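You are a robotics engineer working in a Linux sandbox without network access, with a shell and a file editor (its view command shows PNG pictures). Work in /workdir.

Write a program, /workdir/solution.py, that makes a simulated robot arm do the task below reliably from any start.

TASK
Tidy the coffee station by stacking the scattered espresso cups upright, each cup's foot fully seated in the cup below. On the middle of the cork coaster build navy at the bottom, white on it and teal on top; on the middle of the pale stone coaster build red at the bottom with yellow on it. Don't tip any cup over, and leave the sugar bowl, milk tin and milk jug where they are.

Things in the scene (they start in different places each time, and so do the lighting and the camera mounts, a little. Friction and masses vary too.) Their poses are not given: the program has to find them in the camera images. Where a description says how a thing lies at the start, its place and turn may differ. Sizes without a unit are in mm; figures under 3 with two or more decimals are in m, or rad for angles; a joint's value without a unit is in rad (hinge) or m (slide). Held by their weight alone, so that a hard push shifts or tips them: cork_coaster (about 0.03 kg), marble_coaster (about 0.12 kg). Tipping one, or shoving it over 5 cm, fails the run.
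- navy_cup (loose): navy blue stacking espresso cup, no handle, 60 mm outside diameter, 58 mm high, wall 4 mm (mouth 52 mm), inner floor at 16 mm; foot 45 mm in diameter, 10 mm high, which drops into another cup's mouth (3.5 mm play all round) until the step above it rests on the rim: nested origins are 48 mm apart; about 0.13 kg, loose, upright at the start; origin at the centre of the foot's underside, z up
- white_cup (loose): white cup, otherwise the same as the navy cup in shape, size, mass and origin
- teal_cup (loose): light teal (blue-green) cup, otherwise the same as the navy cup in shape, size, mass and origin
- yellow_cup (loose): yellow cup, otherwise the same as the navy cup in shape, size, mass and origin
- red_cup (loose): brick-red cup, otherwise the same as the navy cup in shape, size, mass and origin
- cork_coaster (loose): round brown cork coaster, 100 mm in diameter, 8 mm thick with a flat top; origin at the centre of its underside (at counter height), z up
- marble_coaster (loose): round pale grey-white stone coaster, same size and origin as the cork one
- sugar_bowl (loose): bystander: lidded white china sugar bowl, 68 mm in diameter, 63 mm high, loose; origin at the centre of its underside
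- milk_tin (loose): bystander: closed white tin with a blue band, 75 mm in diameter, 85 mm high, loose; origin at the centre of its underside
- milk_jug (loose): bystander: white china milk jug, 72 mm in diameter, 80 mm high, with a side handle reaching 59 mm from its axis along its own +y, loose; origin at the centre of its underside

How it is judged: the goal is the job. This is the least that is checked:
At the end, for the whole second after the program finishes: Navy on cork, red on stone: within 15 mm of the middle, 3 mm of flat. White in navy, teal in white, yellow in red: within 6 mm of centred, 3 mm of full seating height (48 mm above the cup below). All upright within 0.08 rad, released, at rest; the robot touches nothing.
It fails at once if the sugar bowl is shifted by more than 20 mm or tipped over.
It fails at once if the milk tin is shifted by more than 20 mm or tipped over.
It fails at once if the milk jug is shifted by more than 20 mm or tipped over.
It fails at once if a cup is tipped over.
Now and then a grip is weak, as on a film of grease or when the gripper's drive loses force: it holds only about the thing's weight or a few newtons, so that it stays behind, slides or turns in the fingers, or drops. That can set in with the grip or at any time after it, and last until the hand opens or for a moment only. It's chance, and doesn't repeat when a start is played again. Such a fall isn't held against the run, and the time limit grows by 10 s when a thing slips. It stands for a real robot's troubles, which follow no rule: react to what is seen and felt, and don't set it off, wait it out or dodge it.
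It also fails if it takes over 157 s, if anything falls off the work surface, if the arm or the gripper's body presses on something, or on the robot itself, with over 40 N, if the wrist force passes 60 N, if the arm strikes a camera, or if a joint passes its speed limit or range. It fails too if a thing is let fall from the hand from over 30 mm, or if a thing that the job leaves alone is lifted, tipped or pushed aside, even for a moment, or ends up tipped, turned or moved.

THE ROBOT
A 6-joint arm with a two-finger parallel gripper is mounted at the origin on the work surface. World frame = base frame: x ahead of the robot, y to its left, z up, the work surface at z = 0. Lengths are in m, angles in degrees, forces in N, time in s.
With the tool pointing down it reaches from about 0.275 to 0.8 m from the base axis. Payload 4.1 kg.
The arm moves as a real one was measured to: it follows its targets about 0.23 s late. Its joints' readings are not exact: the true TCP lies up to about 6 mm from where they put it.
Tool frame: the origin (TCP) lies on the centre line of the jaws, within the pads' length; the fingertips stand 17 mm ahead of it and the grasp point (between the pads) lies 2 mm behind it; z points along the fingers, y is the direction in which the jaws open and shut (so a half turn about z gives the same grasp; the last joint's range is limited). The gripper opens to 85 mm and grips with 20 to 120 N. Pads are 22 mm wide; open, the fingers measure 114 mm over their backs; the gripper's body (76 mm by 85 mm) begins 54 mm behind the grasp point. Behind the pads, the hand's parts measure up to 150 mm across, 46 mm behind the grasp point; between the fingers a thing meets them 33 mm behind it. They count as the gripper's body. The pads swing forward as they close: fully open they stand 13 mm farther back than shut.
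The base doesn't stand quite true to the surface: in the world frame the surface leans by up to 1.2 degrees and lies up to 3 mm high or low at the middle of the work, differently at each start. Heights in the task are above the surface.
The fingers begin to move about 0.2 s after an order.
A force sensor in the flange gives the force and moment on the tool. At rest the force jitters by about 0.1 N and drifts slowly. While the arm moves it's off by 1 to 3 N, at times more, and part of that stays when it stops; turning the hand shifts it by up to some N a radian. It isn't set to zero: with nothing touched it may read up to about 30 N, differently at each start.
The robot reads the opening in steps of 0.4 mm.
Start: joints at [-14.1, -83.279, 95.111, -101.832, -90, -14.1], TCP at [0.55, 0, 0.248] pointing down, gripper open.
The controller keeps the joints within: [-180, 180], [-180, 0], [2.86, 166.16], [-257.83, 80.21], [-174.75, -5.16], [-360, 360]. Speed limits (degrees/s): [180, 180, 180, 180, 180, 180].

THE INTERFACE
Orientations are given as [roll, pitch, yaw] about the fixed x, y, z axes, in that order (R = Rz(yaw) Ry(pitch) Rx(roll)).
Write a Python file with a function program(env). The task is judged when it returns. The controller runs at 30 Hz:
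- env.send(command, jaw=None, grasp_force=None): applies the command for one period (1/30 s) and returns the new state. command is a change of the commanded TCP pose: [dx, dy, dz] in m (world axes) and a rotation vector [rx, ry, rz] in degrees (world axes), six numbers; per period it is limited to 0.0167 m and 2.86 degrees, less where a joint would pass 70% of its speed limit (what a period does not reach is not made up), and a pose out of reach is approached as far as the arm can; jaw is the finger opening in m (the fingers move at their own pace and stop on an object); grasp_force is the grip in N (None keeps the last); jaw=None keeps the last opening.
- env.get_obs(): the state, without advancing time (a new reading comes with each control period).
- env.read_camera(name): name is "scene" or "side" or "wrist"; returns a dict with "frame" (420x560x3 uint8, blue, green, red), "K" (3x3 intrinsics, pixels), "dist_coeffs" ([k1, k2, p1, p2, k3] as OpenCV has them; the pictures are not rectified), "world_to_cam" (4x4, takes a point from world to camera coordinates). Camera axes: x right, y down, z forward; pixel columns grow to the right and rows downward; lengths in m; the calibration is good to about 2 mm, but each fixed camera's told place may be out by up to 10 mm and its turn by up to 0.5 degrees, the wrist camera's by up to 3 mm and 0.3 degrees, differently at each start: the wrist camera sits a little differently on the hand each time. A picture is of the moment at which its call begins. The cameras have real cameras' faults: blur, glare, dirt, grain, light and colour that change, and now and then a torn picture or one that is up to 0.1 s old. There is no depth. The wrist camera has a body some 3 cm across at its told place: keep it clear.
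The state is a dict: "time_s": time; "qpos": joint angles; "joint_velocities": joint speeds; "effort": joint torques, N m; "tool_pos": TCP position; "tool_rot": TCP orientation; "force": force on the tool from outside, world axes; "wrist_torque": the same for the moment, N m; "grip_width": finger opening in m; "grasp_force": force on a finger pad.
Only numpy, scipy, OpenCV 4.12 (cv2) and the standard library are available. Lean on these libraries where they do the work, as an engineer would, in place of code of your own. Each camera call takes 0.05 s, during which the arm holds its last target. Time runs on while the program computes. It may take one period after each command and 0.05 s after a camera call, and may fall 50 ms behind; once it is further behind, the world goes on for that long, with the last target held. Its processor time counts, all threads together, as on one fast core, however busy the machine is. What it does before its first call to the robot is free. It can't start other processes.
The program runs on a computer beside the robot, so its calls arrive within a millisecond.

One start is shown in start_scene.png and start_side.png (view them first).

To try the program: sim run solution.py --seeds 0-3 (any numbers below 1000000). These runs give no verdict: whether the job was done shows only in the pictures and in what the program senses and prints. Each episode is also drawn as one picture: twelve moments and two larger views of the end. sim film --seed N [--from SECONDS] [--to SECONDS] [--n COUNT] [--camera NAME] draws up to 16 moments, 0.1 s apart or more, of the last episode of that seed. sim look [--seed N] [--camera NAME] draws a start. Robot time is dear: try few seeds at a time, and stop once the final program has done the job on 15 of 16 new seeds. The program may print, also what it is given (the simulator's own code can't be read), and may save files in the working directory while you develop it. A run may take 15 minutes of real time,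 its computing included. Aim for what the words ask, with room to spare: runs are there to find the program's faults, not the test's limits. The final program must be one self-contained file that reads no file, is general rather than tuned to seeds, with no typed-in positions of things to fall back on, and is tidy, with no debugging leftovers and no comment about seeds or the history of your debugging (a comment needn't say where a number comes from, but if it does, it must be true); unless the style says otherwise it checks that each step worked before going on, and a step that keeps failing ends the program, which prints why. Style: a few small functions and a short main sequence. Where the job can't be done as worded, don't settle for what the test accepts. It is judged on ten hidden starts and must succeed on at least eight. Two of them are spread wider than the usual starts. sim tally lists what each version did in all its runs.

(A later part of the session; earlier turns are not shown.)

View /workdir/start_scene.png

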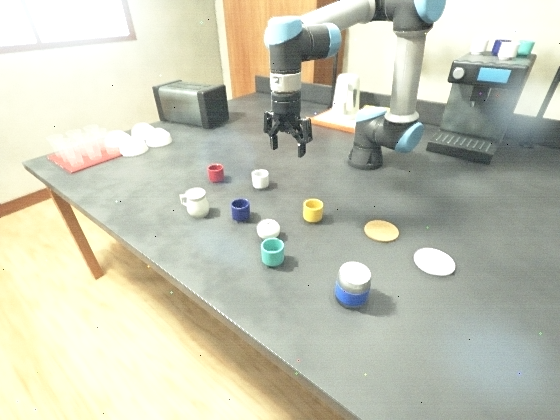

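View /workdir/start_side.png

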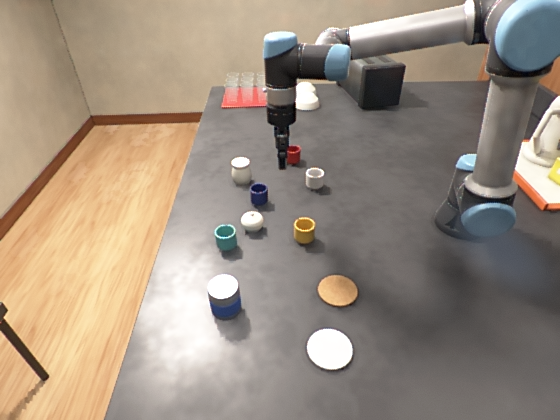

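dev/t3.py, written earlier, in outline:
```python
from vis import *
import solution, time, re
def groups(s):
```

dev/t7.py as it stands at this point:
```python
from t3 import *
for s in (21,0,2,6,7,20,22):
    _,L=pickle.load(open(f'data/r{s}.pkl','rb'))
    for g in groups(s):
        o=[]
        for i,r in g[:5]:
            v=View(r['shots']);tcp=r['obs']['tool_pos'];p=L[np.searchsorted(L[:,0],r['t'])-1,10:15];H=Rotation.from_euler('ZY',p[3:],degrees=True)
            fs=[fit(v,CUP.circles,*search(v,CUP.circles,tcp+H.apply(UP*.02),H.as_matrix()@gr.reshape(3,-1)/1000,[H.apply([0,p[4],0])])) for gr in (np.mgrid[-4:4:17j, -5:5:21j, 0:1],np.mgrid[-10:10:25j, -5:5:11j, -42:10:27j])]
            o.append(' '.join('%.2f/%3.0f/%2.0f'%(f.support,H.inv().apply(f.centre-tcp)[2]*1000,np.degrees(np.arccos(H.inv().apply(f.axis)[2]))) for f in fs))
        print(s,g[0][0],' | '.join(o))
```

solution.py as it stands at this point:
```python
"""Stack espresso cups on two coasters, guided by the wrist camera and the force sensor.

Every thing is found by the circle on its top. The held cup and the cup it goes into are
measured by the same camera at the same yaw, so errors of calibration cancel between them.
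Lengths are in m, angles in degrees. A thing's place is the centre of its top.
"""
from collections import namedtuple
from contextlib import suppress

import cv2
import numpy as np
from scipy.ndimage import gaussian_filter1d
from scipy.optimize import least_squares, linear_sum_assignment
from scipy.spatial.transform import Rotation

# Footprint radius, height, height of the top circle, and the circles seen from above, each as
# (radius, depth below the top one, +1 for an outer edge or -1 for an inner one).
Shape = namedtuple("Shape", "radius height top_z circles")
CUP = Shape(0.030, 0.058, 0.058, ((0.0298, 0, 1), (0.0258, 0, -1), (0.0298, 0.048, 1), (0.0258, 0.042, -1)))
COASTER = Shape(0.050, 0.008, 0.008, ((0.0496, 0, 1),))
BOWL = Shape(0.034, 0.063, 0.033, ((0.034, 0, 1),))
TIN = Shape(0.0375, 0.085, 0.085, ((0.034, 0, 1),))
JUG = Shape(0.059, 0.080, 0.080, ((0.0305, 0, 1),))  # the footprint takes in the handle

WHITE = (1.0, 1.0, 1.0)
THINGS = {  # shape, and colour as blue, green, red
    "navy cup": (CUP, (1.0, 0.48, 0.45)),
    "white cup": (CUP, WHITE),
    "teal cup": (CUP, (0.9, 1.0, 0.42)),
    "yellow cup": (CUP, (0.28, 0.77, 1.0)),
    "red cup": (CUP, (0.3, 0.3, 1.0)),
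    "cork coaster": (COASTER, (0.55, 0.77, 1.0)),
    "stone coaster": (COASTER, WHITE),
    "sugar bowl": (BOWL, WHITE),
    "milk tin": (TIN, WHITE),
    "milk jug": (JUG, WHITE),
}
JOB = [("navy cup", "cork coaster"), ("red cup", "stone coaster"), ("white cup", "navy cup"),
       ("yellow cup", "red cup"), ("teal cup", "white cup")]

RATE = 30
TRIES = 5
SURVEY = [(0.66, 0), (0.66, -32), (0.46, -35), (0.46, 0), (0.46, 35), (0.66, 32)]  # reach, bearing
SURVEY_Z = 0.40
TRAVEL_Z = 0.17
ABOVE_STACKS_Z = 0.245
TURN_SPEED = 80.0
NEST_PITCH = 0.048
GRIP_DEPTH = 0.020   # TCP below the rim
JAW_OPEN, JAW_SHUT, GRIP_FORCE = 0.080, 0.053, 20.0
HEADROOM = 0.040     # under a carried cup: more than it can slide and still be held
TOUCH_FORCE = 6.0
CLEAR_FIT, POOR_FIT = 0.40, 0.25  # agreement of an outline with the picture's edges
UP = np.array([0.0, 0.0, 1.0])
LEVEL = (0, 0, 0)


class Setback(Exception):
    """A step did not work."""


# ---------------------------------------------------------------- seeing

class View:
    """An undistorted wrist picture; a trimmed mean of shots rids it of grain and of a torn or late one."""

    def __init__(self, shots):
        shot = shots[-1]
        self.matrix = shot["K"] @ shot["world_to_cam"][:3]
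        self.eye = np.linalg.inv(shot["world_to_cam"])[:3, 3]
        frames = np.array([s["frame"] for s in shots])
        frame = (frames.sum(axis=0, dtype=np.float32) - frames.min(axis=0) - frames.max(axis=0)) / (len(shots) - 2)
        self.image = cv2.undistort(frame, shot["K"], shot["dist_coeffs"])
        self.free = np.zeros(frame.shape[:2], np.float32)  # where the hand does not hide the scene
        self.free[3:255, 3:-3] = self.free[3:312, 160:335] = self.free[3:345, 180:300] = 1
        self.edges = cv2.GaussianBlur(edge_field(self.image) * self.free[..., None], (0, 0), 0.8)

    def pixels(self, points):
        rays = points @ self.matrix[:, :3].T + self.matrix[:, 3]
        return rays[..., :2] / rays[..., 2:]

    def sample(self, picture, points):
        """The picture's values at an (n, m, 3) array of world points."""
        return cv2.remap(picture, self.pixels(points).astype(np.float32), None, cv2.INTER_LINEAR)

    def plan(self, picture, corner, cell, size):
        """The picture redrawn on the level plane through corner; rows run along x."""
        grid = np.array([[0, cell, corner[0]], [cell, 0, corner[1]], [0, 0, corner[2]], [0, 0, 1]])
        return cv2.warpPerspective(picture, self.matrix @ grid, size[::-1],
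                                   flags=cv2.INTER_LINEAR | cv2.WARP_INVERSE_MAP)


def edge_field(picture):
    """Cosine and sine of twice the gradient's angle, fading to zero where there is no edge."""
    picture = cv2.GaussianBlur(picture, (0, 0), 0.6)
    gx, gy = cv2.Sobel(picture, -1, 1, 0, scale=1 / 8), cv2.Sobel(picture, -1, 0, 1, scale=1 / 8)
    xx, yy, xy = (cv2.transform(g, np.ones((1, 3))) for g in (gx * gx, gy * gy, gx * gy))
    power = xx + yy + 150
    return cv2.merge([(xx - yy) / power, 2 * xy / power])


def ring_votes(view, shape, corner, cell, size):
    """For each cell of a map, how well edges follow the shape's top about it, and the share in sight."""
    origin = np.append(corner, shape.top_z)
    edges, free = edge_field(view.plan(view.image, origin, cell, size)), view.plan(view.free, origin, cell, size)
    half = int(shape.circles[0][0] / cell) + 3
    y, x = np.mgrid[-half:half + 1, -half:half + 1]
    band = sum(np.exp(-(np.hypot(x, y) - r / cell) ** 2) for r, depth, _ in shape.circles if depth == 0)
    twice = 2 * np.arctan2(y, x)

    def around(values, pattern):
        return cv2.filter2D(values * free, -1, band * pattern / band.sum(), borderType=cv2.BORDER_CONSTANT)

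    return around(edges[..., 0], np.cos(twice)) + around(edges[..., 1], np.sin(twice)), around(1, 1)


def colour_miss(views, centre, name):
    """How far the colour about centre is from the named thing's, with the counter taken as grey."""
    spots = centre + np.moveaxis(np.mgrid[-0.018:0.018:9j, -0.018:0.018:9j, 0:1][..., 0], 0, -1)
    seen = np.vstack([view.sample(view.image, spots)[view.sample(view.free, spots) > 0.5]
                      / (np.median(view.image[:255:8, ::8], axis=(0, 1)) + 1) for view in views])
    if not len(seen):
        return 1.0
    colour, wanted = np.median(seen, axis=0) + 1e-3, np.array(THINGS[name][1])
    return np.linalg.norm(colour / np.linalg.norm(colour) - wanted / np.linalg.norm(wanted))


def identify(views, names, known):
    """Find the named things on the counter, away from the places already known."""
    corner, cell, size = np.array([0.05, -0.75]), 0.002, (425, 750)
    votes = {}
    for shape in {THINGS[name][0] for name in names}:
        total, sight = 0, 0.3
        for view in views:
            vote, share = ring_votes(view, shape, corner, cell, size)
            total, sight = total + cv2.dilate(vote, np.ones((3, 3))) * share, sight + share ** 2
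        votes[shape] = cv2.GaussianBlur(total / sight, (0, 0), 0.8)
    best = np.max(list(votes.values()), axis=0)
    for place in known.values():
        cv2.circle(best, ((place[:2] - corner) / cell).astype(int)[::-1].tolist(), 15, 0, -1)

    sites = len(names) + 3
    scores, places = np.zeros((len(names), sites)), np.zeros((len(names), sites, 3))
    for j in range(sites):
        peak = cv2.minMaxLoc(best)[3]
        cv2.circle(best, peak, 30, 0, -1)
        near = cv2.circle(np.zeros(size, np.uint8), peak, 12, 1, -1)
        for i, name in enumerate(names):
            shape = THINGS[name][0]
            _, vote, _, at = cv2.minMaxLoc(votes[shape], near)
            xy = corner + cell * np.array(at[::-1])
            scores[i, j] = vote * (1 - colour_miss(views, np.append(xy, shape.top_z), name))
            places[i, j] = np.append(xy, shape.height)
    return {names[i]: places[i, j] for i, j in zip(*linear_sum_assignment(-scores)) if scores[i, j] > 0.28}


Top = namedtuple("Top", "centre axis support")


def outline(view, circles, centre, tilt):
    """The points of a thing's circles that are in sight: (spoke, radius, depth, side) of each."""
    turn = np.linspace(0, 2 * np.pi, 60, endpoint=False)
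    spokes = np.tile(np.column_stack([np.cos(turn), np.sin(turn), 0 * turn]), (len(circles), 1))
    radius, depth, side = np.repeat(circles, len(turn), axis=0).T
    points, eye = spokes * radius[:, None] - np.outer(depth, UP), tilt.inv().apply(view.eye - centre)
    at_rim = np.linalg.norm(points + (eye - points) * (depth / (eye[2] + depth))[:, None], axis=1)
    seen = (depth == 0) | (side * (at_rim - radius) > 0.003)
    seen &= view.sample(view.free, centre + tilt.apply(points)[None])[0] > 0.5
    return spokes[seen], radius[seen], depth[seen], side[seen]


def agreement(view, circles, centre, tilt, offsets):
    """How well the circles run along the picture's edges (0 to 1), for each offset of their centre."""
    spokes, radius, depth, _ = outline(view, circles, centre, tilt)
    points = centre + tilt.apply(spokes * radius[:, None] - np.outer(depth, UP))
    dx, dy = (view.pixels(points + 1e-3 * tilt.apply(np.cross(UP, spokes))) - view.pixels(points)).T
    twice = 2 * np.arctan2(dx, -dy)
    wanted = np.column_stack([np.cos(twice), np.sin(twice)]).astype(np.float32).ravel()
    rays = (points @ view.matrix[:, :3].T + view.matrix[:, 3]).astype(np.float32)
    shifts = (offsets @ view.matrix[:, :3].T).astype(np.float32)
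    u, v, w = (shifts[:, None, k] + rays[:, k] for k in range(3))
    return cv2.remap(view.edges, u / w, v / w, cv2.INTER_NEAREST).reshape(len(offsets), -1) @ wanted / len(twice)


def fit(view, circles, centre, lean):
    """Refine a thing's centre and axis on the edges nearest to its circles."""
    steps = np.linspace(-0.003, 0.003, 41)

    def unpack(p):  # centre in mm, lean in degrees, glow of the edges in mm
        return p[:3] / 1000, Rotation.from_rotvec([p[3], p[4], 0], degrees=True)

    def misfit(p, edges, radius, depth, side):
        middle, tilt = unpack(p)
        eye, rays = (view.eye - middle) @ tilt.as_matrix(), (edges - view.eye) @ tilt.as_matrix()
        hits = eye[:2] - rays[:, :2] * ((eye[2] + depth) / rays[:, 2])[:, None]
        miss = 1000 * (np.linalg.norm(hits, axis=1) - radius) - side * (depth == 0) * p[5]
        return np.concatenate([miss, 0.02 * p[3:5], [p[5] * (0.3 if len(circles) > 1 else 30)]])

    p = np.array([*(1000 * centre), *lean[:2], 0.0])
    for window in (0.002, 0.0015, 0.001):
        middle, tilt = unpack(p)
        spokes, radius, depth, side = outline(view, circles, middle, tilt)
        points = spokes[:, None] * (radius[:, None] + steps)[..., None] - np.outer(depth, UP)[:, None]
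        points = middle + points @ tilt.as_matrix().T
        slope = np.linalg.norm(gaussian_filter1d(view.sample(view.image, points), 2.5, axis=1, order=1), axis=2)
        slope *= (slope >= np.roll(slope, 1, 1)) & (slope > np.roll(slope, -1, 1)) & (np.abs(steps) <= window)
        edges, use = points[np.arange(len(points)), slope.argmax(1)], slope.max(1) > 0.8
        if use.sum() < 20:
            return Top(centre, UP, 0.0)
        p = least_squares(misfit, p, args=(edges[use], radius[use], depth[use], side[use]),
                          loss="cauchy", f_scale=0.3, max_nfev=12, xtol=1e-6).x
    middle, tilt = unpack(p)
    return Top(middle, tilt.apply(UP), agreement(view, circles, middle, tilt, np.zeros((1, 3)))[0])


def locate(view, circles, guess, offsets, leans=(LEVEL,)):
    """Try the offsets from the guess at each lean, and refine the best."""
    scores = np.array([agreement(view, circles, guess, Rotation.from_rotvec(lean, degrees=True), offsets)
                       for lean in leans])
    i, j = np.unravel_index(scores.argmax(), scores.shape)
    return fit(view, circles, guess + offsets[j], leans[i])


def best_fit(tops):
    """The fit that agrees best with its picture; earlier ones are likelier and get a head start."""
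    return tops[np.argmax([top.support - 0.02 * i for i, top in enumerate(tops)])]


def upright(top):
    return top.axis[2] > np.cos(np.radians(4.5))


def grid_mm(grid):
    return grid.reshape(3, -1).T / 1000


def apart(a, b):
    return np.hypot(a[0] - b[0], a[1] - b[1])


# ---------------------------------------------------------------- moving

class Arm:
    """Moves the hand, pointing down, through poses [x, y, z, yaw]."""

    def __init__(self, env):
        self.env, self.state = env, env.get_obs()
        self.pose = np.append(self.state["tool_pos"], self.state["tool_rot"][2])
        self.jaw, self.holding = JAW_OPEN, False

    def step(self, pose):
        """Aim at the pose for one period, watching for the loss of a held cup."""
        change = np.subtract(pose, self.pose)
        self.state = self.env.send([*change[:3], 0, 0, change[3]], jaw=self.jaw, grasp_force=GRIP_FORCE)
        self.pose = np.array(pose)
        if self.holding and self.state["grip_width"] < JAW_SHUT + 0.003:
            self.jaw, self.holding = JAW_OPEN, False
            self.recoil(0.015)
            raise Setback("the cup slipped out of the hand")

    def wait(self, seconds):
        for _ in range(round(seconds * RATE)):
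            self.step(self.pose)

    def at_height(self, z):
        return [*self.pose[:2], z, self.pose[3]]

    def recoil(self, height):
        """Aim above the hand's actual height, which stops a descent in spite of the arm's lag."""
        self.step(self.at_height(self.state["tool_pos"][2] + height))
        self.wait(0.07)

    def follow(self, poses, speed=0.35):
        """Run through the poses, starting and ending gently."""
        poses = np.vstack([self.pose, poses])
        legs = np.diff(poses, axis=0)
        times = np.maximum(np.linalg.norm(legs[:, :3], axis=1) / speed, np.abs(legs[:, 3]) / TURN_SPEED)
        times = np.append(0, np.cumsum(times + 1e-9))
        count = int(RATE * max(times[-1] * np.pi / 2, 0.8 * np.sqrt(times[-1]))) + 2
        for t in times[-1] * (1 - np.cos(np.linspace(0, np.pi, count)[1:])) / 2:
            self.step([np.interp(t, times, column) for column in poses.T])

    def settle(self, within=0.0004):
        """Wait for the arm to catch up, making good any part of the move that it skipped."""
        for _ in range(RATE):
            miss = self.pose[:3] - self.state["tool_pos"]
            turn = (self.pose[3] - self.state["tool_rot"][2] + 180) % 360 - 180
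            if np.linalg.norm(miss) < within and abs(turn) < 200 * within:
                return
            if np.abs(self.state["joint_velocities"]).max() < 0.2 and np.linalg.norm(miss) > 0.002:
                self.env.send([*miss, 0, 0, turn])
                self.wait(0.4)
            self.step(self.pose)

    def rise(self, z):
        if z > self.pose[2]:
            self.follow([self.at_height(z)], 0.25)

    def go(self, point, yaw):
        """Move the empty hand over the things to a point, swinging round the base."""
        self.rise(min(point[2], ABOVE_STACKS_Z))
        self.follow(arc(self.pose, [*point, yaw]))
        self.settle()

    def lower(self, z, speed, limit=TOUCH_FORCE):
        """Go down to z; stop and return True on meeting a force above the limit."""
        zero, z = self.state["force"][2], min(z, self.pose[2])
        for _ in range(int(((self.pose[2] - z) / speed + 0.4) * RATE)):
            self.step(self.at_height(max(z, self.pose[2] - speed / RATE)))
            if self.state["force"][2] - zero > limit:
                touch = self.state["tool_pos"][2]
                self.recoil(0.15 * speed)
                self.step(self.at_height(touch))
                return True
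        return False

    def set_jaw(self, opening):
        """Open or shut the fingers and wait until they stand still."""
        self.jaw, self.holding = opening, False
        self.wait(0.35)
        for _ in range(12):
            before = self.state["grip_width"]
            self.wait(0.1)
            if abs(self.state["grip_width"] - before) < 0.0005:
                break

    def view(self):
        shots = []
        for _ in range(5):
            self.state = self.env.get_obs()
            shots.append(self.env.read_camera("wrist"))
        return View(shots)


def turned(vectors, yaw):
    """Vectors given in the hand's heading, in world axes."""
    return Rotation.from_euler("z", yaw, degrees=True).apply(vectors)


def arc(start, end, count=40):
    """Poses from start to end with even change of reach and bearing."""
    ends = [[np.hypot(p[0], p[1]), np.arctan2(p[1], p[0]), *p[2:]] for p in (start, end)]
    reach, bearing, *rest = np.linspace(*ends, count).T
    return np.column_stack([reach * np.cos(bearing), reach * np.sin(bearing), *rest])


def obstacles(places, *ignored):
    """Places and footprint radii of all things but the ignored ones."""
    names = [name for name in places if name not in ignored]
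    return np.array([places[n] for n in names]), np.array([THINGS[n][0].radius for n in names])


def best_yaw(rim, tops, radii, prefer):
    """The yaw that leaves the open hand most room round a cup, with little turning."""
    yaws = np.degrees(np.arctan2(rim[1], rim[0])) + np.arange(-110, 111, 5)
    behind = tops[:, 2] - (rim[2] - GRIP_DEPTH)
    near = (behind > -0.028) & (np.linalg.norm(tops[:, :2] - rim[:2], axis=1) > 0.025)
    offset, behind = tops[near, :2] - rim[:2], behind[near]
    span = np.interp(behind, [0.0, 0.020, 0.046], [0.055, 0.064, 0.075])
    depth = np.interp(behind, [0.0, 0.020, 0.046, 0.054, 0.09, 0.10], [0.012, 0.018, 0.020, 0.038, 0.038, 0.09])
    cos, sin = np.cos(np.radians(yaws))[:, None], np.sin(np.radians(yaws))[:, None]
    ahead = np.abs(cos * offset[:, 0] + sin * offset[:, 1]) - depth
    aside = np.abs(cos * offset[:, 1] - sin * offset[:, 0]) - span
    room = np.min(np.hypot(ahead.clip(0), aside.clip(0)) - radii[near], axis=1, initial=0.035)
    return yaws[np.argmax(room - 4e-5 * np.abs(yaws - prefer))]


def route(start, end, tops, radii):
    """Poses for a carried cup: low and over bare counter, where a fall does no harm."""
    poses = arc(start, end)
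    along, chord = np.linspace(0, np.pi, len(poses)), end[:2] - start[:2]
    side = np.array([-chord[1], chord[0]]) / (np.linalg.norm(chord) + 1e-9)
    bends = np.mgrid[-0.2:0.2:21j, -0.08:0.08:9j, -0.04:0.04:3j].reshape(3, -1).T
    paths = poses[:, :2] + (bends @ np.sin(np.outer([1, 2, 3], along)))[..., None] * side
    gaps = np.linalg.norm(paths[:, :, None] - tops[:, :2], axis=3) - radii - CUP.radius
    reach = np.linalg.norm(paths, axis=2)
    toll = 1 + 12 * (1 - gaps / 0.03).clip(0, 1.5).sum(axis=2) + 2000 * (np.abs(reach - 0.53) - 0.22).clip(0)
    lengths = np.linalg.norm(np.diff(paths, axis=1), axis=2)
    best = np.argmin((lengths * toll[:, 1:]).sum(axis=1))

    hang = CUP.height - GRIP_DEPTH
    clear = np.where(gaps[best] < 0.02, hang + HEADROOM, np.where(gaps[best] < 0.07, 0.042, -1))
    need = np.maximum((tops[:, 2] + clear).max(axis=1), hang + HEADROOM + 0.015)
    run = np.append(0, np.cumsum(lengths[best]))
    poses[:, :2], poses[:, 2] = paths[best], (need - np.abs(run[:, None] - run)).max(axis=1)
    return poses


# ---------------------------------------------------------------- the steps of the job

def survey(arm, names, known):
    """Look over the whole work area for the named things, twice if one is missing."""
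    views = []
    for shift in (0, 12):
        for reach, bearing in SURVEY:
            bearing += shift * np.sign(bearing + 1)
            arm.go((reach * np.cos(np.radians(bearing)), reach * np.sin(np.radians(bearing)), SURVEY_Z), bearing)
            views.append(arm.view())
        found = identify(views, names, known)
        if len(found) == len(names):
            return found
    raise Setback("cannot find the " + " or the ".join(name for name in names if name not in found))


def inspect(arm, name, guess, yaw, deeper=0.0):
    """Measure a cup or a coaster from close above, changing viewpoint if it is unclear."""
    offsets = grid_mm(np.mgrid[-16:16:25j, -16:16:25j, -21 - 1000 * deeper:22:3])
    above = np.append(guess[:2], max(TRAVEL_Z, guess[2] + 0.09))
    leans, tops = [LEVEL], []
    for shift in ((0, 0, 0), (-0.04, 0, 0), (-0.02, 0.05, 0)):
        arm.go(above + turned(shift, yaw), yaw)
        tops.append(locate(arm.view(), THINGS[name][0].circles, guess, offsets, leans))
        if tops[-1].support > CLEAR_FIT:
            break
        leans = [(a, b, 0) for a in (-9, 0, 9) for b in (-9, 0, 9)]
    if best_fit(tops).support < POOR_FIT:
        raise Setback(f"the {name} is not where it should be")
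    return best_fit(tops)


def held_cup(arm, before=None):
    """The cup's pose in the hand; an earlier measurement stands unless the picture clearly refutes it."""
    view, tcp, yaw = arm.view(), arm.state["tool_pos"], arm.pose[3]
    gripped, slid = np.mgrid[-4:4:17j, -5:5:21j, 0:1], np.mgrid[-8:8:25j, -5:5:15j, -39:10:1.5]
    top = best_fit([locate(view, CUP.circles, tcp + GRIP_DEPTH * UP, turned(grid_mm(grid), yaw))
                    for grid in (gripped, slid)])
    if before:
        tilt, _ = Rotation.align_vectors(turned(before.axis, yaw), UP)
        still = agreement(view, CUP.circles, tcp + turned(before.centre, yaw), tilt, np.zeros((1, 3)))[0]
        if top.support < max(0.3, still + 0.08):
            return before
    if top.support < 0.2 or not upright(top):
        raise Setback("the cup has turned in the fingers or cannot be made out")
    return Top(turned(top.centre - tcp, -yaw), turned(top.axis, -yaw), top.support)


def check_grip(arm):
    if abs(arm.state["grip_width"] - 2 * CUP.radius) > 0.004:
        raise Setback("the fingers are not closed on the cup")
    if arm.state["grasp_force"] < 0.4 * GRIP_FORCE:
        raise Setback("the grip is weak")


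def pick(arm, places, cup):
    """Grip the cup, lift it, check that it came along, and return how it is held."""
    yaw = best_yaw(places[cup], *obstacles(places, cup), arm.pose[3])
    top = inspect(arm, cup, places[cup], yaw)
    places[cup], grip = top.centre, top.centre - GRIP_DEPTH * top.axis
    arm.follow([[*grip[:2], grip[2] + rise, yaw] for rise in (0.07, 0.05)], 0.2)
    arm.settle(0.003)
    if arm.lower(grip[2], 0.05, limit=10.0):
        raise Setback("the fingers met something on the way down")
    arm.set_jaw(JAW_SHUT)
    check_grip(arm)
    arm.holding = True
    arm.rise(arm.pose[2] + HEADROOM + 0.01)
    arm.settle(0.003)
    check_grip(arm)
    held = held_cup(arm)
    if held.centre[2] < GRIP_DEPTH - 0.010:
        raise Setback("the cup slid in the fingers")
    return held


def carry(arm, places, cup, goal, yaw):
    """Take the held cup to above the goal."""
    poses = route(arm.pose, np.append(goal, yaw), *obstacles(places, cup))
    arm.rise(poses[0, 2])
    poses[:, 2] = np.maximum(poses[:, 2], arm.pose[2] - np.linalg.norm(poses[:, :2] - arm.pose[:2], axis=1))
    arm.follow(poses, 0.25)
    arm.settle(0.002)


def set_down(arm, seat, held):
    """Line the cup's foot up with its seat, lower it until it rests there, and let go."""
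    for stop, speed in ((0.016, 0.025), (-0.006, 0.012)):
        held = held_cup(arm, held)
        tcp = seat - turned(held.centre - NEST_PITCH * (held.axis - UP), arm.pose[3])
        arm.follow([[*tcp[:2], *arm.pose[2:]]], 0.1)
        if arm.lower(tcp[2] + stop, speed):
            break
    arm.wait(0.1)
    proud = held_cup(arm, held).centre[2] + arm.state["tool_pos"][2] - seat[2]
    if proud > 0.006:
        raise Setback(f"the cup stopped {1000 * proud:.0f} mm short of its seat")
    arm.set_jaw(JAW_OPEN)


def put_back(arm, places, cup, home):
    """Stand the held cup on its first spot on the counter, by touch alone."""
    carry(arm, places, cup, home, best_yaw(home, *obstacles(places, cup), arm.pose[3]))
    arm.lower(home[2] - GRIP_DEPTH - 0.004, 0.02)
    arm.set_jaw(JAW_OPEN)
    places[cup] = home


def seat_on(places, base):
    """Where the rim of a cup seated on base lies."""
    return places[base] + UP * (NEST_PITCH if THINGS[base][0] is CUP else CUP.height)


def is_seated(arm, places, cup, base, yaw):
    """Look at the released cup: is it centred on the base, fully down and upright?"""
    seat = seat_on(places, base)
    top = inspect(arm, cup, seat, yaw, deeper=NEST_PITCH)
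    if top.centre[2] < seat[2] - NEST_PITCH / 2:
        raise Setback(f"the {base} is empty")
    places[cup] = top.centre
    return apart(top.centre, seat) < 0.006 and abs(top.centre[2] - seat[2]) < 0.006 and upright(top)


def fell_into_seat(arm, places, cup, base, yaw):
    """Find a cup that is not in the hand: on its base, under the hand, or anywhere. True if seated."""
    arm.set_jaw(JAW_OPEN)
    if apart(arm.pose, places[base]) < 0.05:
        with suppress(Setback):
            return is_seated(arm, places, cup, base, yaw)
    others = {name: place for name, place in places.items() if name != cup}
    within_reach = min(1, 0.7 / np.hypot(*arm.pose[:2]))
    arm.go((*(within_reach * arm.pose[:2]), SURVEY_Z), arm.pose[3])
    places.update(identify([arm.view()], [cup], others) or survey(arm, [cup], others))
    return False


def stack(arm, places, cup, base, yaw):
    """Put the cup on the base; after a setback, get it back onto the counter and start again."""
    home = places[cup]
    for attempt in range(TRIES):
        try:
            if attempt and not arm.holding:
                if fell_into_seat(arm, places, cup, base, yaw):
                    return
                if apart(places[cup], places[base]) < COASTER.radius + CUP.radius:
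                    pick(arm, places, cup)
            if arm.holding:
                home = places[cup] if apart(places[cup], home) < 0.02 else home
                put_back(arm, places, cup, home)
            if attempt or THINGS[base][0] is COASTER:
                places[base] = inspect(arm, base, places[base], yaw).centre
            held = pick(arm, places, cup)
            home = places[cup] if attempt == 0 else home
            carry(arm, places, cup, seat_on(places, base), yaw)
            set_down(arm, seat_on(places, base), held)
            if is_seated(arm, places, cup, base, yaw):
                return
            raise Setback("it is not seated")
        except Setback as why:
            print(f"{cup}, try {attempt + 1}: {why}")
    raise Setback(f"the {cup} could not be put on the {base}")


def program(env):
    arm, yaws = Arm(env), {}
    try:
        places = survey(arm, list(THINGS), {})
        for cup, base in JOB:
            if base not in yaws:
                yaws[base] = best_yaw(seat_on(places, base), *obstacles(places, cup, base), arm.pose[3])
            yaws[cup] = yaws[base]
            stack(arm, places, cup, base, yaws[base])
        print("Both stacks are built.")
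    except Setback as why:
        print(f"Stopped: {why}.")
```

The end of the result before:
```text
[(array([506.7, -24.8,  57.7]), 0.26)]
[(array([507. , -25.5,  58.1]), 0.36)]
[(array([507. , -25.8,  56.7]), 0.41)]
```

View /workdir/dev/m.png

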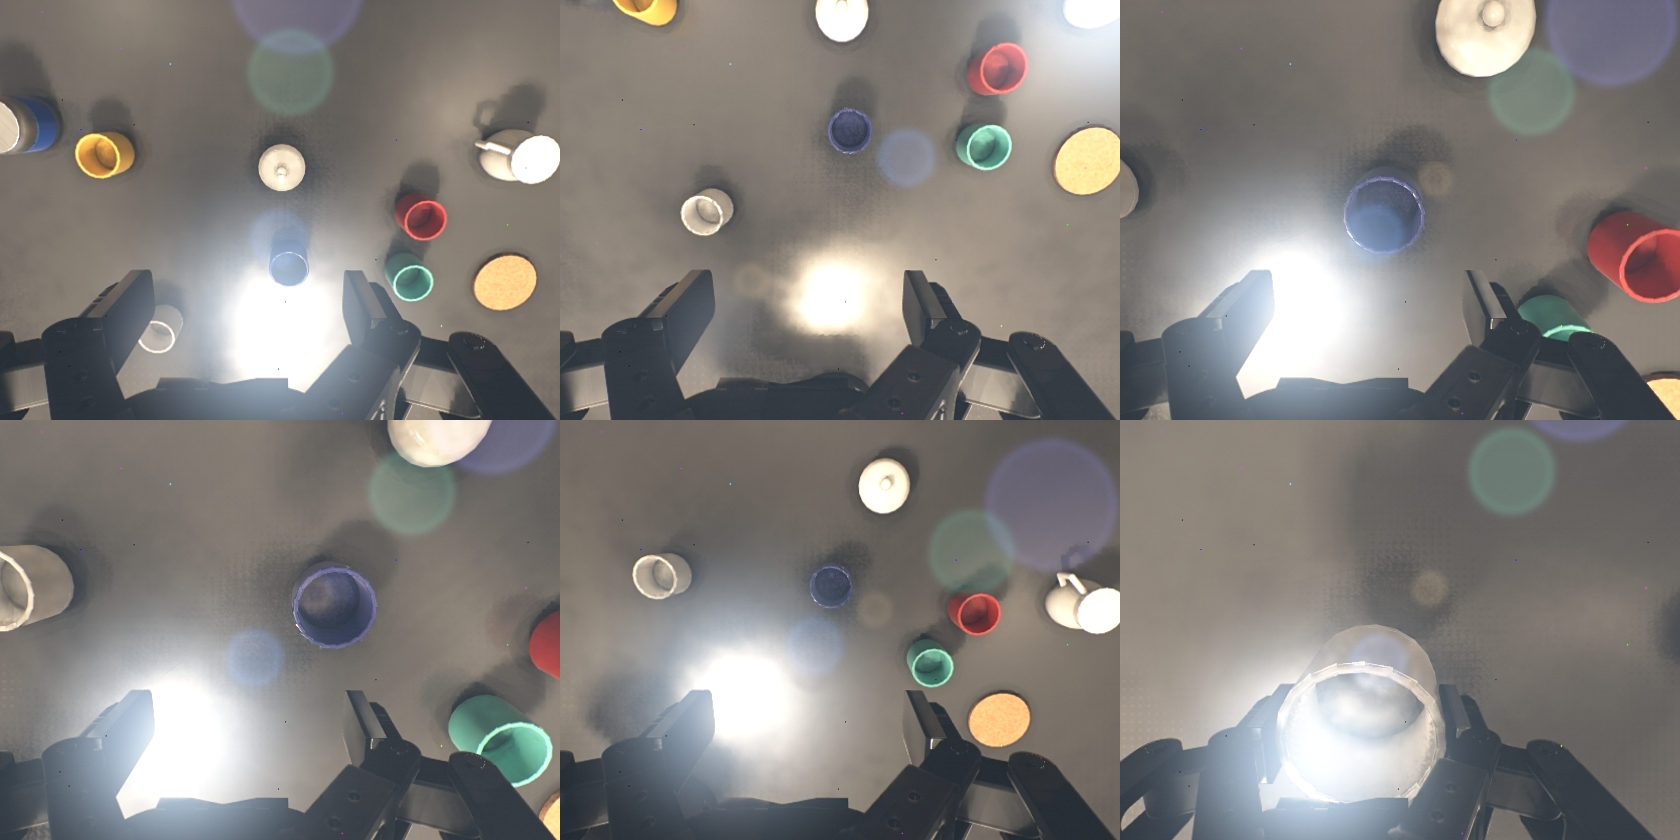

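```bash
cd /workdir; cat > dev/ed.py <<'E'
s=open('solution.py').read()
s=s.replace('''        votes[shape] = cv2.GaussianBlur(total / sight, (0, 0), 0.8)
    best = np.max(list(votes.values()), axis=0)
    for place in known.values():
        cv2.circle(best, ((place[:2] - corner) / cell).astype(int)[::-1].tolist(), 15, 0, -1)

''','''        votes[shape] = cv2.GaussianBlur(total / sight, (0, 0), 0.8) * vacant
    best = np.max(list(votes.values()), axis=0)

''').replace('''    votes = {}
''','''    vacant, votes = np.ones(size, np.float32), {}
    for name, place in known.items():
        if THINGS[name][0] is not COASTER:
            cv2.circle(vacant, ((place[:2] - corner) / cell).astype(int)[::-1].tolist(), int(0.05 / cell), 0, -1)
''')
a=s.index('def inspect('); b=s.index('def held_cup(')
s=s[:a]+'''def inspect(arm, name, guess, yaw, deeper=0.0):
    """Measure a cup or a coaster from close above, changing viewpoint if it is unclear."""
    wide = grid_mm(np.mgrid[-30:30:45j, -30:30:45j, -21 - 1000 * deeper:22:3])
    narrow = grid_mm(np.mgrid[-10:10:15j, -10:10:15j, -15:16:3])
    leans = [(a, b, 0) for a in (-9, 0, 9) for b in (-9, 0, 9)]
    above = np.append(guess[:2], max(TRAVEL_Z, guess[2] + 0.09))
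    circles, tops = THINGS[name][0].circles, []
    for shift in ((0, 0, 0), (-0.04, 0, 0), (-0.02, 0.05, 0)):
        arm.go(above + turned(shift, yaw), yaw)
        view = arm.view()
        tops.append(locate(view, circles, guess, wide))
        if tops[-1].support < 0.5:
            tops.append(locate(view, circles, tops[-1].centre, narrow, leans))
        if best_fit(tops).support > CLEAR_FIT:
            break
    if best_fit(tops).support < POOR_FIT:
        raise Setback(f"the {name} is not where it should be")
    return best_fit(tops)


'''+s[b:]
s=s.replace('''    if apart(arm.pose, places[base]) < 0.05:
        with suppress(Setback):
            return is_seated(arm, places, cup, base, yaw)
''','''    with suppress(Setback):
        if apart(arm.pose, places[base]) < 0.05:
            return is_seated(arm, places, cup, base, yaw)
        if apart(arm.pose, places[cup]) < 0.02:
            places[cup] = inspect(arm, cup, places[cup], arm.pose[3]).centre
            return False
''').replace("on its base, under the hand, or anywhere. True if seated.","on its base, where it stood, nearby or anywhere. True if seated.")
s=s.replace("power = xx + yy + 150","power = xx + yy + FAINT_EDGE").replace("UP = np.array","FAINT_EDGE = 150.0\nUP = np.array")
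open('solution.py','w').write(s)
E
python3 dev/ed.py; cd dev; cat > t8.py <<'E'
from t3 import *
np.set_printoptions(precision=2)
L=solution.linear_sum_assignment; out=[]
def l(c):
    i,j=L(c); m=[]
    for a in i:
        d=c.copy(); d[a,j[a]]=9; m.append(d[L(d)].sum()-c[i,j].sum())
    sp=[k for k in range(c.shape[1]) if k not in j]
    out.append((-c[i,j],np.array(m),(-c[:,sp]).max())); return i,j
solution.linear_sum_assignment=l
solution.FAINT_EDGE=float(sys.argv[1])
for s in (0,2,6,7,20,21,22,23,24,25,26,27):
    REC,_=pickle.load(open(f'data/r{s}.pkl','rb'))
    views=[View(r['shots']*3) for r in REC[:6]]
    r=identify(views,list(THINGS),{});sc,m,sp=out[-1]
    print(sys.argv[1],s,len(r),'min score %.2f %s; min margin %.2f %s; spurious %.2f'%(sc.min(),list(THINGS)[sc.argmin()],m.min(),list(THINGS)[m.argmin()],sp))
    if s==26:
        o={k:v for k,v in r.items() if k!='navy cup'}; print(identify([View(REC[10]['shots'])],['navy cup'],o),out[-1])
E
for e in 150 70 35; do python3 t8.py $e > o$e.txt & done; wait; cat o150.txt o70.txt o35.txt
```

```text
150 0 10 min score 0.36 milk jug; min margin 0.02 cork coaster; spurious 0.20
150 2 10 min score 0.41 red cup; min margin 0.18 yellow cup; spurious 0.14
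150 6 10 min score 0.53 navy cup; min margin 0.28 navy cup; spurious 0.23
150 7 10 min score 0.59 milk jug; min margin 0.24 cork coaster; spurious 0.17
150 20 10 min score 0.33 navy cup; min margin 0.24 navy cup; spurious 0.18
150 21 10 min score 0.44 red cup; min margin 0.35 milk jug; spurious 0.31
150 22 10 min score 0.44 navy cup; min margin 0.36 cork coaster; spurious 0.20
150 23 10 min score 0.34 milk jug; min margin 0.01 white cup; spurious 0.27
150 24 10 min score 0.37 white cup; min margin 0.00 cork coaster; spurious 0.25
150 25 10 min score 0.55 navy cup; min margin 0.28 cork coaster; spurious 0.17
150 26 10 min score 0.43 navy cup; min margin 0.16 navy cup; spurious 0.18
{} (array([0.23]), array([0.13]), np.float64(0.10179517942987626))
150 27 10 min score 0.46 milk jug; min margin 0.09 cork coaster; spurious 0.16
70 0 10 min score 0.39 milk jug; min margin 0.02 cork coaster; spurious 0.25
70 2 10 min score 0.46 red cup; min margin 0.21 yellow cup; spurious 0.19
70 6 10 min score 0.55 milk jug; min margin 0.30 navy cup; spurious 0.26
70 7 10 min score 0.62 milk jug; min margin 0.25 cork coaster; spurious 0.24
70 20 10 min score 0.38 navy cup; min margin 0.25 navy cup; spurious 0.28
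70 21 10 min score 0.47 red cup; min margin 0.36 milk jug; spurious 0.32
70 22 10 min score 0.50 navy cup; min margin 0.37 cork coaster; spurious 0.22
70 23 10 min score 0.39 milk jug; min margin 0.02 white cup; spurious 0.33
70 24 10 min score 0.43 white cup; min margin 0.00 cork coaster; spurious 0.33
70 25 10 min score 0.60 navy cup; min margin 0.29 cork coaster; spurious 0.24
70 26 10 min score 0.48 red cup; min margin 0.17 yellow cup; spurious 0.22
{'navy cup': array([ 0.51, -0.03,  0.06])} (array([0.3]), array([0.18]), np.float64(0.12306765629571817))
70 27 10 min score 0.53 milk jug; min margin 0.10 cork coaster; spurious 0.24
35 0 10 min score 0.41 milk jug; min margin 0.02 cork coaster; spurious 0.30
35 2 10 min score 0.49 red cup; min margin 0.22 yellow cup; spurious 0.25
35 6 10 min score 0.57 milk jug; min margin 0.29 milk jug; spurious 0.29
35 7 10 min score 0.63 milk jug; min margin 0.25 cork coaster; spurious 0.31
35 20 10 min score 0.40 navy cup; min margin 0.21 navy cup; spurious 0.38
35 21 10 min score 0.49 red cup; min margin 0.39 cork coaster; spurious 0.26
35 22 10 min score 0.54 navy cup; min margin 0.38 cork coaster; spurious 0.24
35 23 10 min score 0.42 milk jug; min margin 0.02 white cup; spurious 0.37
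35 24 10 min score 0.47 yellow cup; min margin 0.01 cork coaster; spurious 0.37
35 25 10 min score 0.63 milk jug; min margin 0.29 cork coaster; spurious 0.31
35 26 10 min score 0.52 red cup; min margin 0.18 yellow cup; spurious 0.25
{'navy cup': array([ 0.51, -0.03,  0.06])} (array([0.36]), array([0.22]), np.float64(0.1421156940534025))
35 27 10 min score 0.57 milk jug; min margin 0.11 cork coaster; spurious 0.31
```

```bash
cd /workdir/dev; python3 - <<'E'
from t3 import *
ims=[]
for s in (0,24,23):
    REC,L=pickle.load(open(f'data/r{s}.pkl','rb'))
    ims+=[r['shots'][0]['frame'][:300] for r in REC[:6]]
sheet(ims)
E
```

View /workdir/dev/m.png

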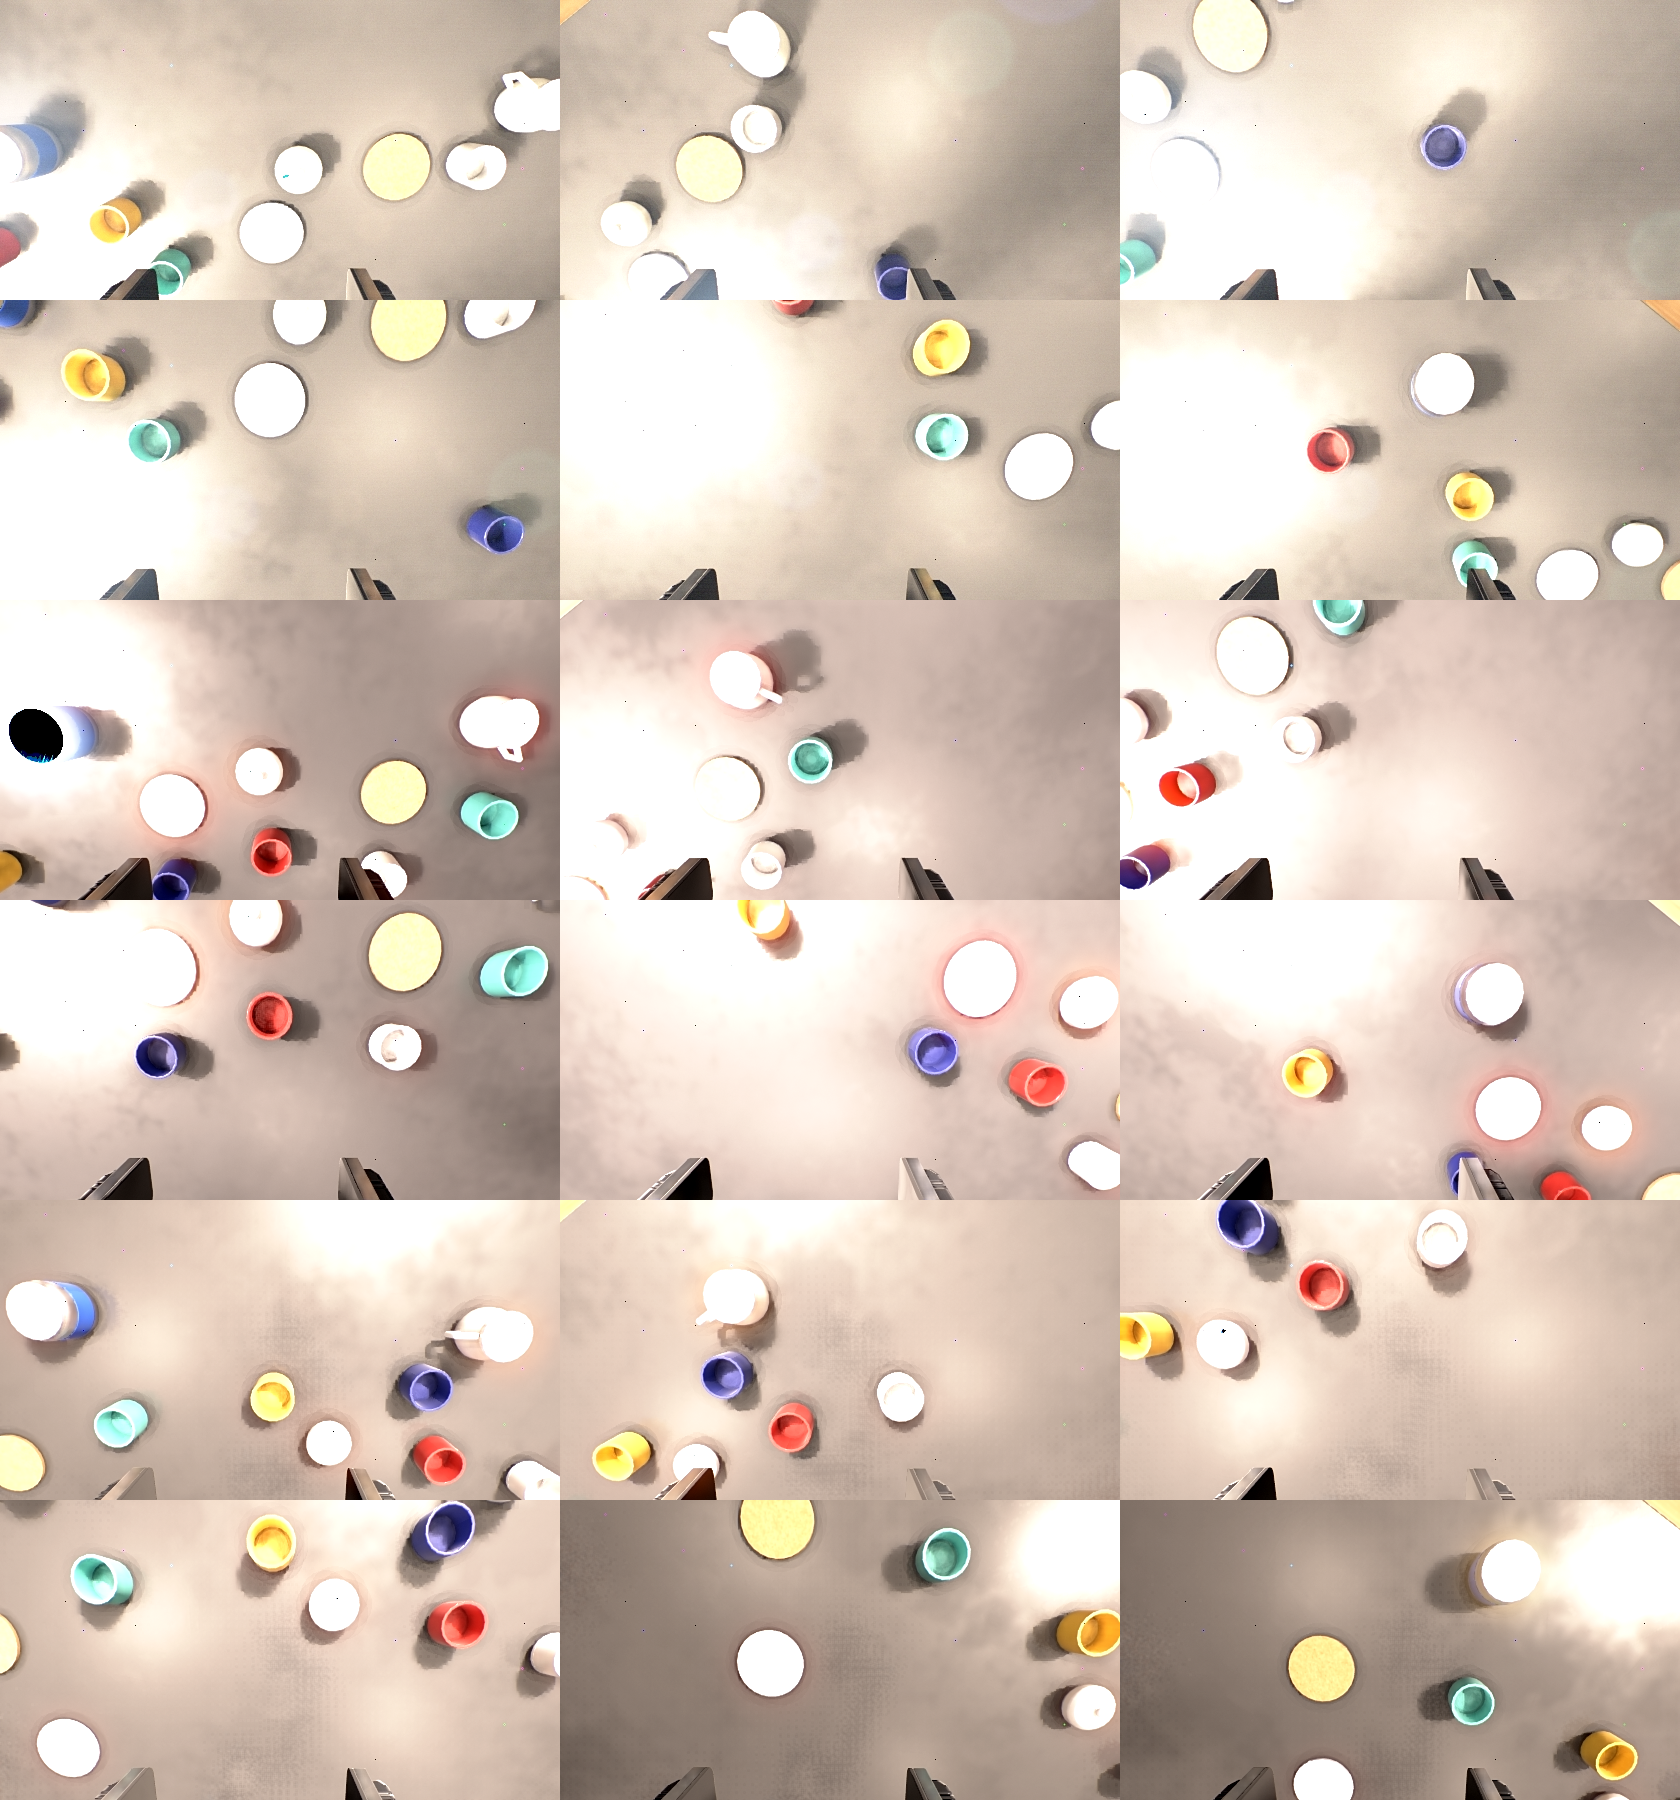

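```bash
cd /workdir; cat > dev/ed.py <<'E'
s=open('solution.py').read()
a=s.index('def ring_votes('); b=s.index('Top = namedtuple')
s=s[:a]+'''def ring_votes(view, z, radii):
    """For each cell of the map at height z, how well edges follow circles about it, and the share in sight."""
    edges, free = edge_field(view.plan(view.image, z)), view.plan(view.free, z)
    half = int(max(radii) / MAP_CELL) + 3
    y, x = np.mgrid[-half:half + 1, -half:half + 1]
    band = sum(np.exp(-(np.hypot(x, y) - radius / MAP_CELL) ** 2) for radius in radii)
    twice = 2 * np.arctan2(y, x)

    def around(values, pattern):
        return cv2.filter2D(values * free, -1, band * pattern / band.sum(), borderType=cv2.BORDER_CONSTANT)

    return around(edges[..., 0], np.cos(twice)) + around(edges[..., 1], np.sin(twice)), around(1, 1)


def shape_votes(views, shape):
    """A map of how well the shape would explain the views if it stood on each cell."""
    depths, total, sight = {depth for _, depth, _ in shape.circles}, 0, 0.3
    for view, depth in product(views, depths):
        vote, share = ring_votes(view, shape.top_z - depth, [r for r, d, _ in shape.circles if d == depth])
        weight = share * (1 if depth == 0 else 1 / (len(depths) - 1))
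        visible = 1 if depth == 0 else 0.6  # lower circles are partly hidden by the thing itself
        total += cv2.dilate(vote, np.ones((3, 3))) * weight * visible
        sight += weight * share * visible ** 2
    return cv2.GaussianBlur(total / sight, (0, 0), 0.8)


def colour_miss(views, centre, name):
    """The squared distance of the colour about centre from the named thing's, brightness aside."""
    spots = centre + grid_mm(np.mgrid[-18:18:9j, -18:18:9j, 0:1])[None]
    seen = np.vstack([view.sample(view.image, spots)[view.sample(view.free, spots) > 0.5] for view in views])
    colour, wanted = seen.sum(axis=0) + 1, np.array(THINGS[name][1])
    return np.sum((colour / np.linalg.norm(colour) - wanted / np.linalg.norm(wanted)) ** 2)


def identify(views, names, known):
    """Find the named things on the counter, away from the things already known."""
    vacant = np.ones(MAP_SIZE, np.float32)
    for name, place in known.items():
        if THINGS[name][0] is not COASTER:
            cell = ((place[:2] - MAP_CORNER) / MAP_CELL).astype(int)
            cv2.circle(vacant, cell[::-1].tolist(), int(0.05 / MAP_CELL), 0, -1)
    votes = {shape: shape_votes(views, shape) * vacant for shape in {THINGS[name][0] for name in names}}
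    best = np.max(list(votes.values()), axis=0)

    sites = len(names) + 3
    fits, misses = np.zeros((2, len(names), sites))
    places = np.zeros((len(names), sites, 3))
    for j in range(sites):
        peak = cv2.minMaxLoc(best)[3]
        cv2.circle(best, peak, int(0.06 / MAP_CELL), 0, -1)
        near = cv2.circle(np.zeros(MAP_SIZE, np.uint8), peak, int(0.024 / MAP_CELL), 1, -1)
        for i, name in enumerate(names):
            shape = THINGS[name][0]
            _, fits[i, j], _, at = cv2.minMaxLoc(votes[shape], near)
            xy = MAP_CORNER + MAP_CELL * np.array(at[::-1])
            misses[i, j] = colour_miss(views, np.append(xy, shape.top_z), name)
            places[i, j] = np.append(xy, shape.height)
    pairs = zip(*linear_sum_assignment(2 * misses - fits))
    return {names[i]: places[i, j] for i, j in pairs if fits[i, j] > 0.3}


'''+s[b:]
a=s.index('    def plan('); b=s.index('def edge_field')
s=s[:a]+'''    def plan(self, picture, z):
        """The picture redrawn on the map at height z; its rows run along x."""
        grid = np.array([[0, MAP_CELL, MAP_CORNER[0]], [MAP_CELL, 0, MAP_CORNER[1]], [0, 0, z], [0, 0, 1]])
        return cv2.warpPerspective(picture, self.matrix @ grid, MAP_SIZE[::-1],
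                                   flags=cv2.INTER_LINEAR | cv2.WARP_INVERSE_MAP)


'''+s[b:]
s=s.replace("FAINT_EDGE = 150.0\n","FAINT_EDGE = 80.0\nMAP_CORNER, MAP_CELL, MAP_SIZE = np.array([0.1, -0.72]), 0.002, (390, 720)\n")
s=s.replace("from contextlib import suppress\n","from contextlib import suppress\nfrom itertools import product\n")
s=s.replace("((0.034, 0, 1),))\nJUG","((0.034, 0, 1), (0.0375, 0.080, 1)))\nJUG").replace("((0.0305, 0, 1),))","((0.0305, 0, 1), (0.036, 0.054, 1)))")
open('solution.py','w').write(s)
E
python3 dev/ed.py; cd dev; cat > t8.py <<'E'
from t3 import *
np.set_printoptions(precision=2)
L=solution.linear_sum_assignment; out=[]
def l(c):
    i,j=L(c); m=[]
    for a in i:
        d=c.copy(); d[a,j[a]]=9; m.append(d[L(d)].sum()-c[i,j].sum())
    sp=[k for k in range(c.shape[1]) if k not in j]
    f=sys._getframe(1).f_locals['fits']
    out.append((f[i,j],np.array(m),f[:,sp].max())); return i,j
solution.linear_sum_assignment=l
for s in sys.argv[1:]:
    if s[0]=='s': views=[View([c]*3) for n,o,c in pickle.load(open(f'data/{s}.pkl','rb'))]
    else:
        REC,_=pickle.load(open(f'data/r{s}.pkl','rb'))
        views=[View([r['shots'][0]]*3) for r in REC[:6]]
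    t=time.process_time();r=identify(views,list(THINGS),{});sc,m,sp=out[-1]
    print(s,len(r),'fit',sc,'margin',m,'spur %.2f'%sp,'t %.1f'%(time.process_time()-t),[(r[k][:2]*1000).astype(int).tolist() for k in ('white cup','cork coaster','milk jug') if k in r])
    if s=='26':
        o={k:v for k,v in r.items() if k!='navy cup'}; print(identify([View(REC[10]['shots'])],['navy cup'],o),out[-1])
E
(python3 t8.py 0 2 6 7 20 >a.txt & python3 t8.py 21 22 23 24 25 > b.txt & python3 t8.py 26 27 s4 s5 s6 >c.txt & python3 t8.py s10 s11 s12 s7 > d.txt; wait); cat a.txt b.txt c.txt d.txt
```

```text
0 10 fit [0.74 0.56 0.72 0.72 0.76 0.76 0.68 0.65 0.61 0.53] margin [0.35 0.2  0.2  0.32 0.32 0.07 0.07 0.27 0.32 0.27] spur 0.28 t 2.8 [[658, -292], [652, -185], [740, -354]]
2 10 fit [0.58 0.74 0.81 0.82 0.73 0.86 0.86 0.75 0.57 0.82] margin [0.29 0.28 0.28 0.31 0.31 0.17 0.17 0.35 0.35 0.36] spur 0.37 t 2.5 [[534, 435], [562, -118], [650, -337]]
6 10 fit [0.65 0.78 0.75 0.83 0.72 0.84 0.85 0.77 0.66 0.66] margin [0.34 0.36 0.34 0.4  0.4  0.23 0.23 0.4  0.39 0.39] spur 0.22 t 2.6 [[550, -10], [592, -161], [734, -354]]
7 10 fit [0.67 0.75 0.81 0.84 0.82 0.78 0.87 0.72 0.59 0.67] margin [0.47 0.38 0.38 0.5  0.5  0.13 0.13 0.19 0.32 0.19] spur 0.27 t 2.7 [[490, 336], [676, 194], [726, -325]]
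20 10 fit [0.62 0.82 0.77 0.82 0.78 0.84 0.87 0.77 0.68 0.69] margin [0.62 0.37 0.37 0.61 0.61 0.26 0.26 0.26 0.29 0.26] spur 0.26 t 2.7 [[461, -107], [428, 364], [700, -331]]
21 10 fit [0.65 0.82 0.82 0.81 0.7  0.85 0.86 0.82 0.67 0.75] margin [0.65 0.37 0.37 0.57 0.57 0.28 0.28 0.38 0.49 0.38] spur 0.20 t 2.9 [[602, 82], [378, 320], [716, -292]]
22 10 fit [0.7  0.85 0.77 0.84 0.78 0.84 0.77 0.79 0.71 0.82] margin [0.62 0.42 0.42 0.54 0.54 0.25 0.25 0.44 0.46 0.44] spur 0.22 t 2.6 [[434, 238], [463, 66], [654, -344]]
23 10 fit [0.66 0.54 0.79 0.75 0.72 0.78 0.83 0.69 0.58 0.44] margin [0.39 0.09 0.21 0.45 0.45 0.16 0.16 0.21 0.18 0.09] spur 0.36 t 2.7 [[470, -408], [494, 435], [700, -302]]
24 10 fit [0.73 0.55 0.83 0.67 0.79 0.75 0.7  0.62 0.68 0.57] margin [0.51 0.26 0.27 0.33 0.47 0.04 0.04 0.14 0.38 0.14] spur 0.35 t 2.8 [[486, -175], [612, -185], [718, -307]]
25 10 fit [0.7  0.82 0.83 0.84 0.72 0.84 0.81 0.83 0.74 0.76] margin [0.47 0.35 0.35 0.51 0.51 0.29 0.29 0.46 0.43 0.43] spur 0.26 t 2.6 [[412, 447], [408, 162], [668, -341]]
26 10 fit [0.56 0.78 0.7  0.83 0.67 0.81 0.74 0.83 0.65 0.77] margin [0.19 0.24 0.19 0.2  0.2  0.17 0.17 0.46 0.4  0.4 ] spur 0.27 t 2.9 [[390, 184], [459, -381], [674, -337]]
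{'navy cup': array([ 0.51, -0.03,  0.06])} (array([0.46]), array([0.4]), np.float64(0.21564814448356628))
27 10 fit [0.76 0.7  0.78 0.83 0.72 0.83 0.74 0.72 0.56 0.57] margin [0.39 0.27 0.27 0.33 0.33 0.1  0.1  0.33 0.27 0.31] spur 0.33 t 2.5 [[472, 20], [536, 316], [720, -296]]
s4 10 fit [0.72 0.81 0.84 0.84 0.81 0.84 0.84 0.81 0.73 0.74] margin [0.62 0.38 0.38 0.49 0.49 0.24 0.24 0.39 0.32 0.47] spur 0.45 t 2.6 [[683, -99], [664, 40], [722, -315]]
s5 10 fit [0.6  0.83 0.79 0.9  0.77 0.88 0.86 0.84 0.58 0.74] margin [0.65 0.42 0.42 0.49 0.49 0.26 0.26 0.4  0.33 0.4 ] spur 0.28 t 2.7 [[704, 68], [552, 74], [688, -329]]
s6 10 fit [0.64 0.78 0.78 0.81 0.73 0.83 0.83 0.78 0.53 0.51] margin [0.38 0.35 0.35 0.39 0.39 0.23 0.23 0.29 0.1  0.1 ] spur 0.22 t 2.6 [[550, -10], [594, -161], [734, -354]]
s10 10 fit [0.71 0.77 0.81 0.88 0.79 0.87 0.85 0.87 0.74 0.68] margin [0.63 0.34 0.34 0.54 0.54 0.17 0.17 0.51 0.56 0.45] spur 0.26 t 3.0 [[606, 378], [468, -159], [681, -286]]
s11 10 fit [0.67 0.79 0.83 0.84 0.77 0.84 0.82 0.77 0.59 0.65] margin [0.66 0.37 0.37 0.59 0.59 0.23 0.23 0.32 0.27 0.27] spur 0.29 t 2.5 [[308, -333], [566, 102], [706, -350]]
s12 10 fit [0.71 0.9  0.83 0.83 0.79 0.85 0.82 0.84 0.67 0.64] margin [0.64 0.38 0.38 0.61 0.61 0.25 0.25 0.46 0.4  0.4 ] spur 0.28 t 2.7 [[524, 248], [630, -25], [660, -317]]
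s7 10 fit [0.65 0.72 0.82 0.83 0.84 0.77 0.86 0.72 0.47 0.66] margin [0.44 0.38 0.38 0.48 0.48 0.14 0.14 0.2  0.17 0.2 ] spur 0.30 t 2.8 [[490, 336], [677, 194], [728, -325]]
```

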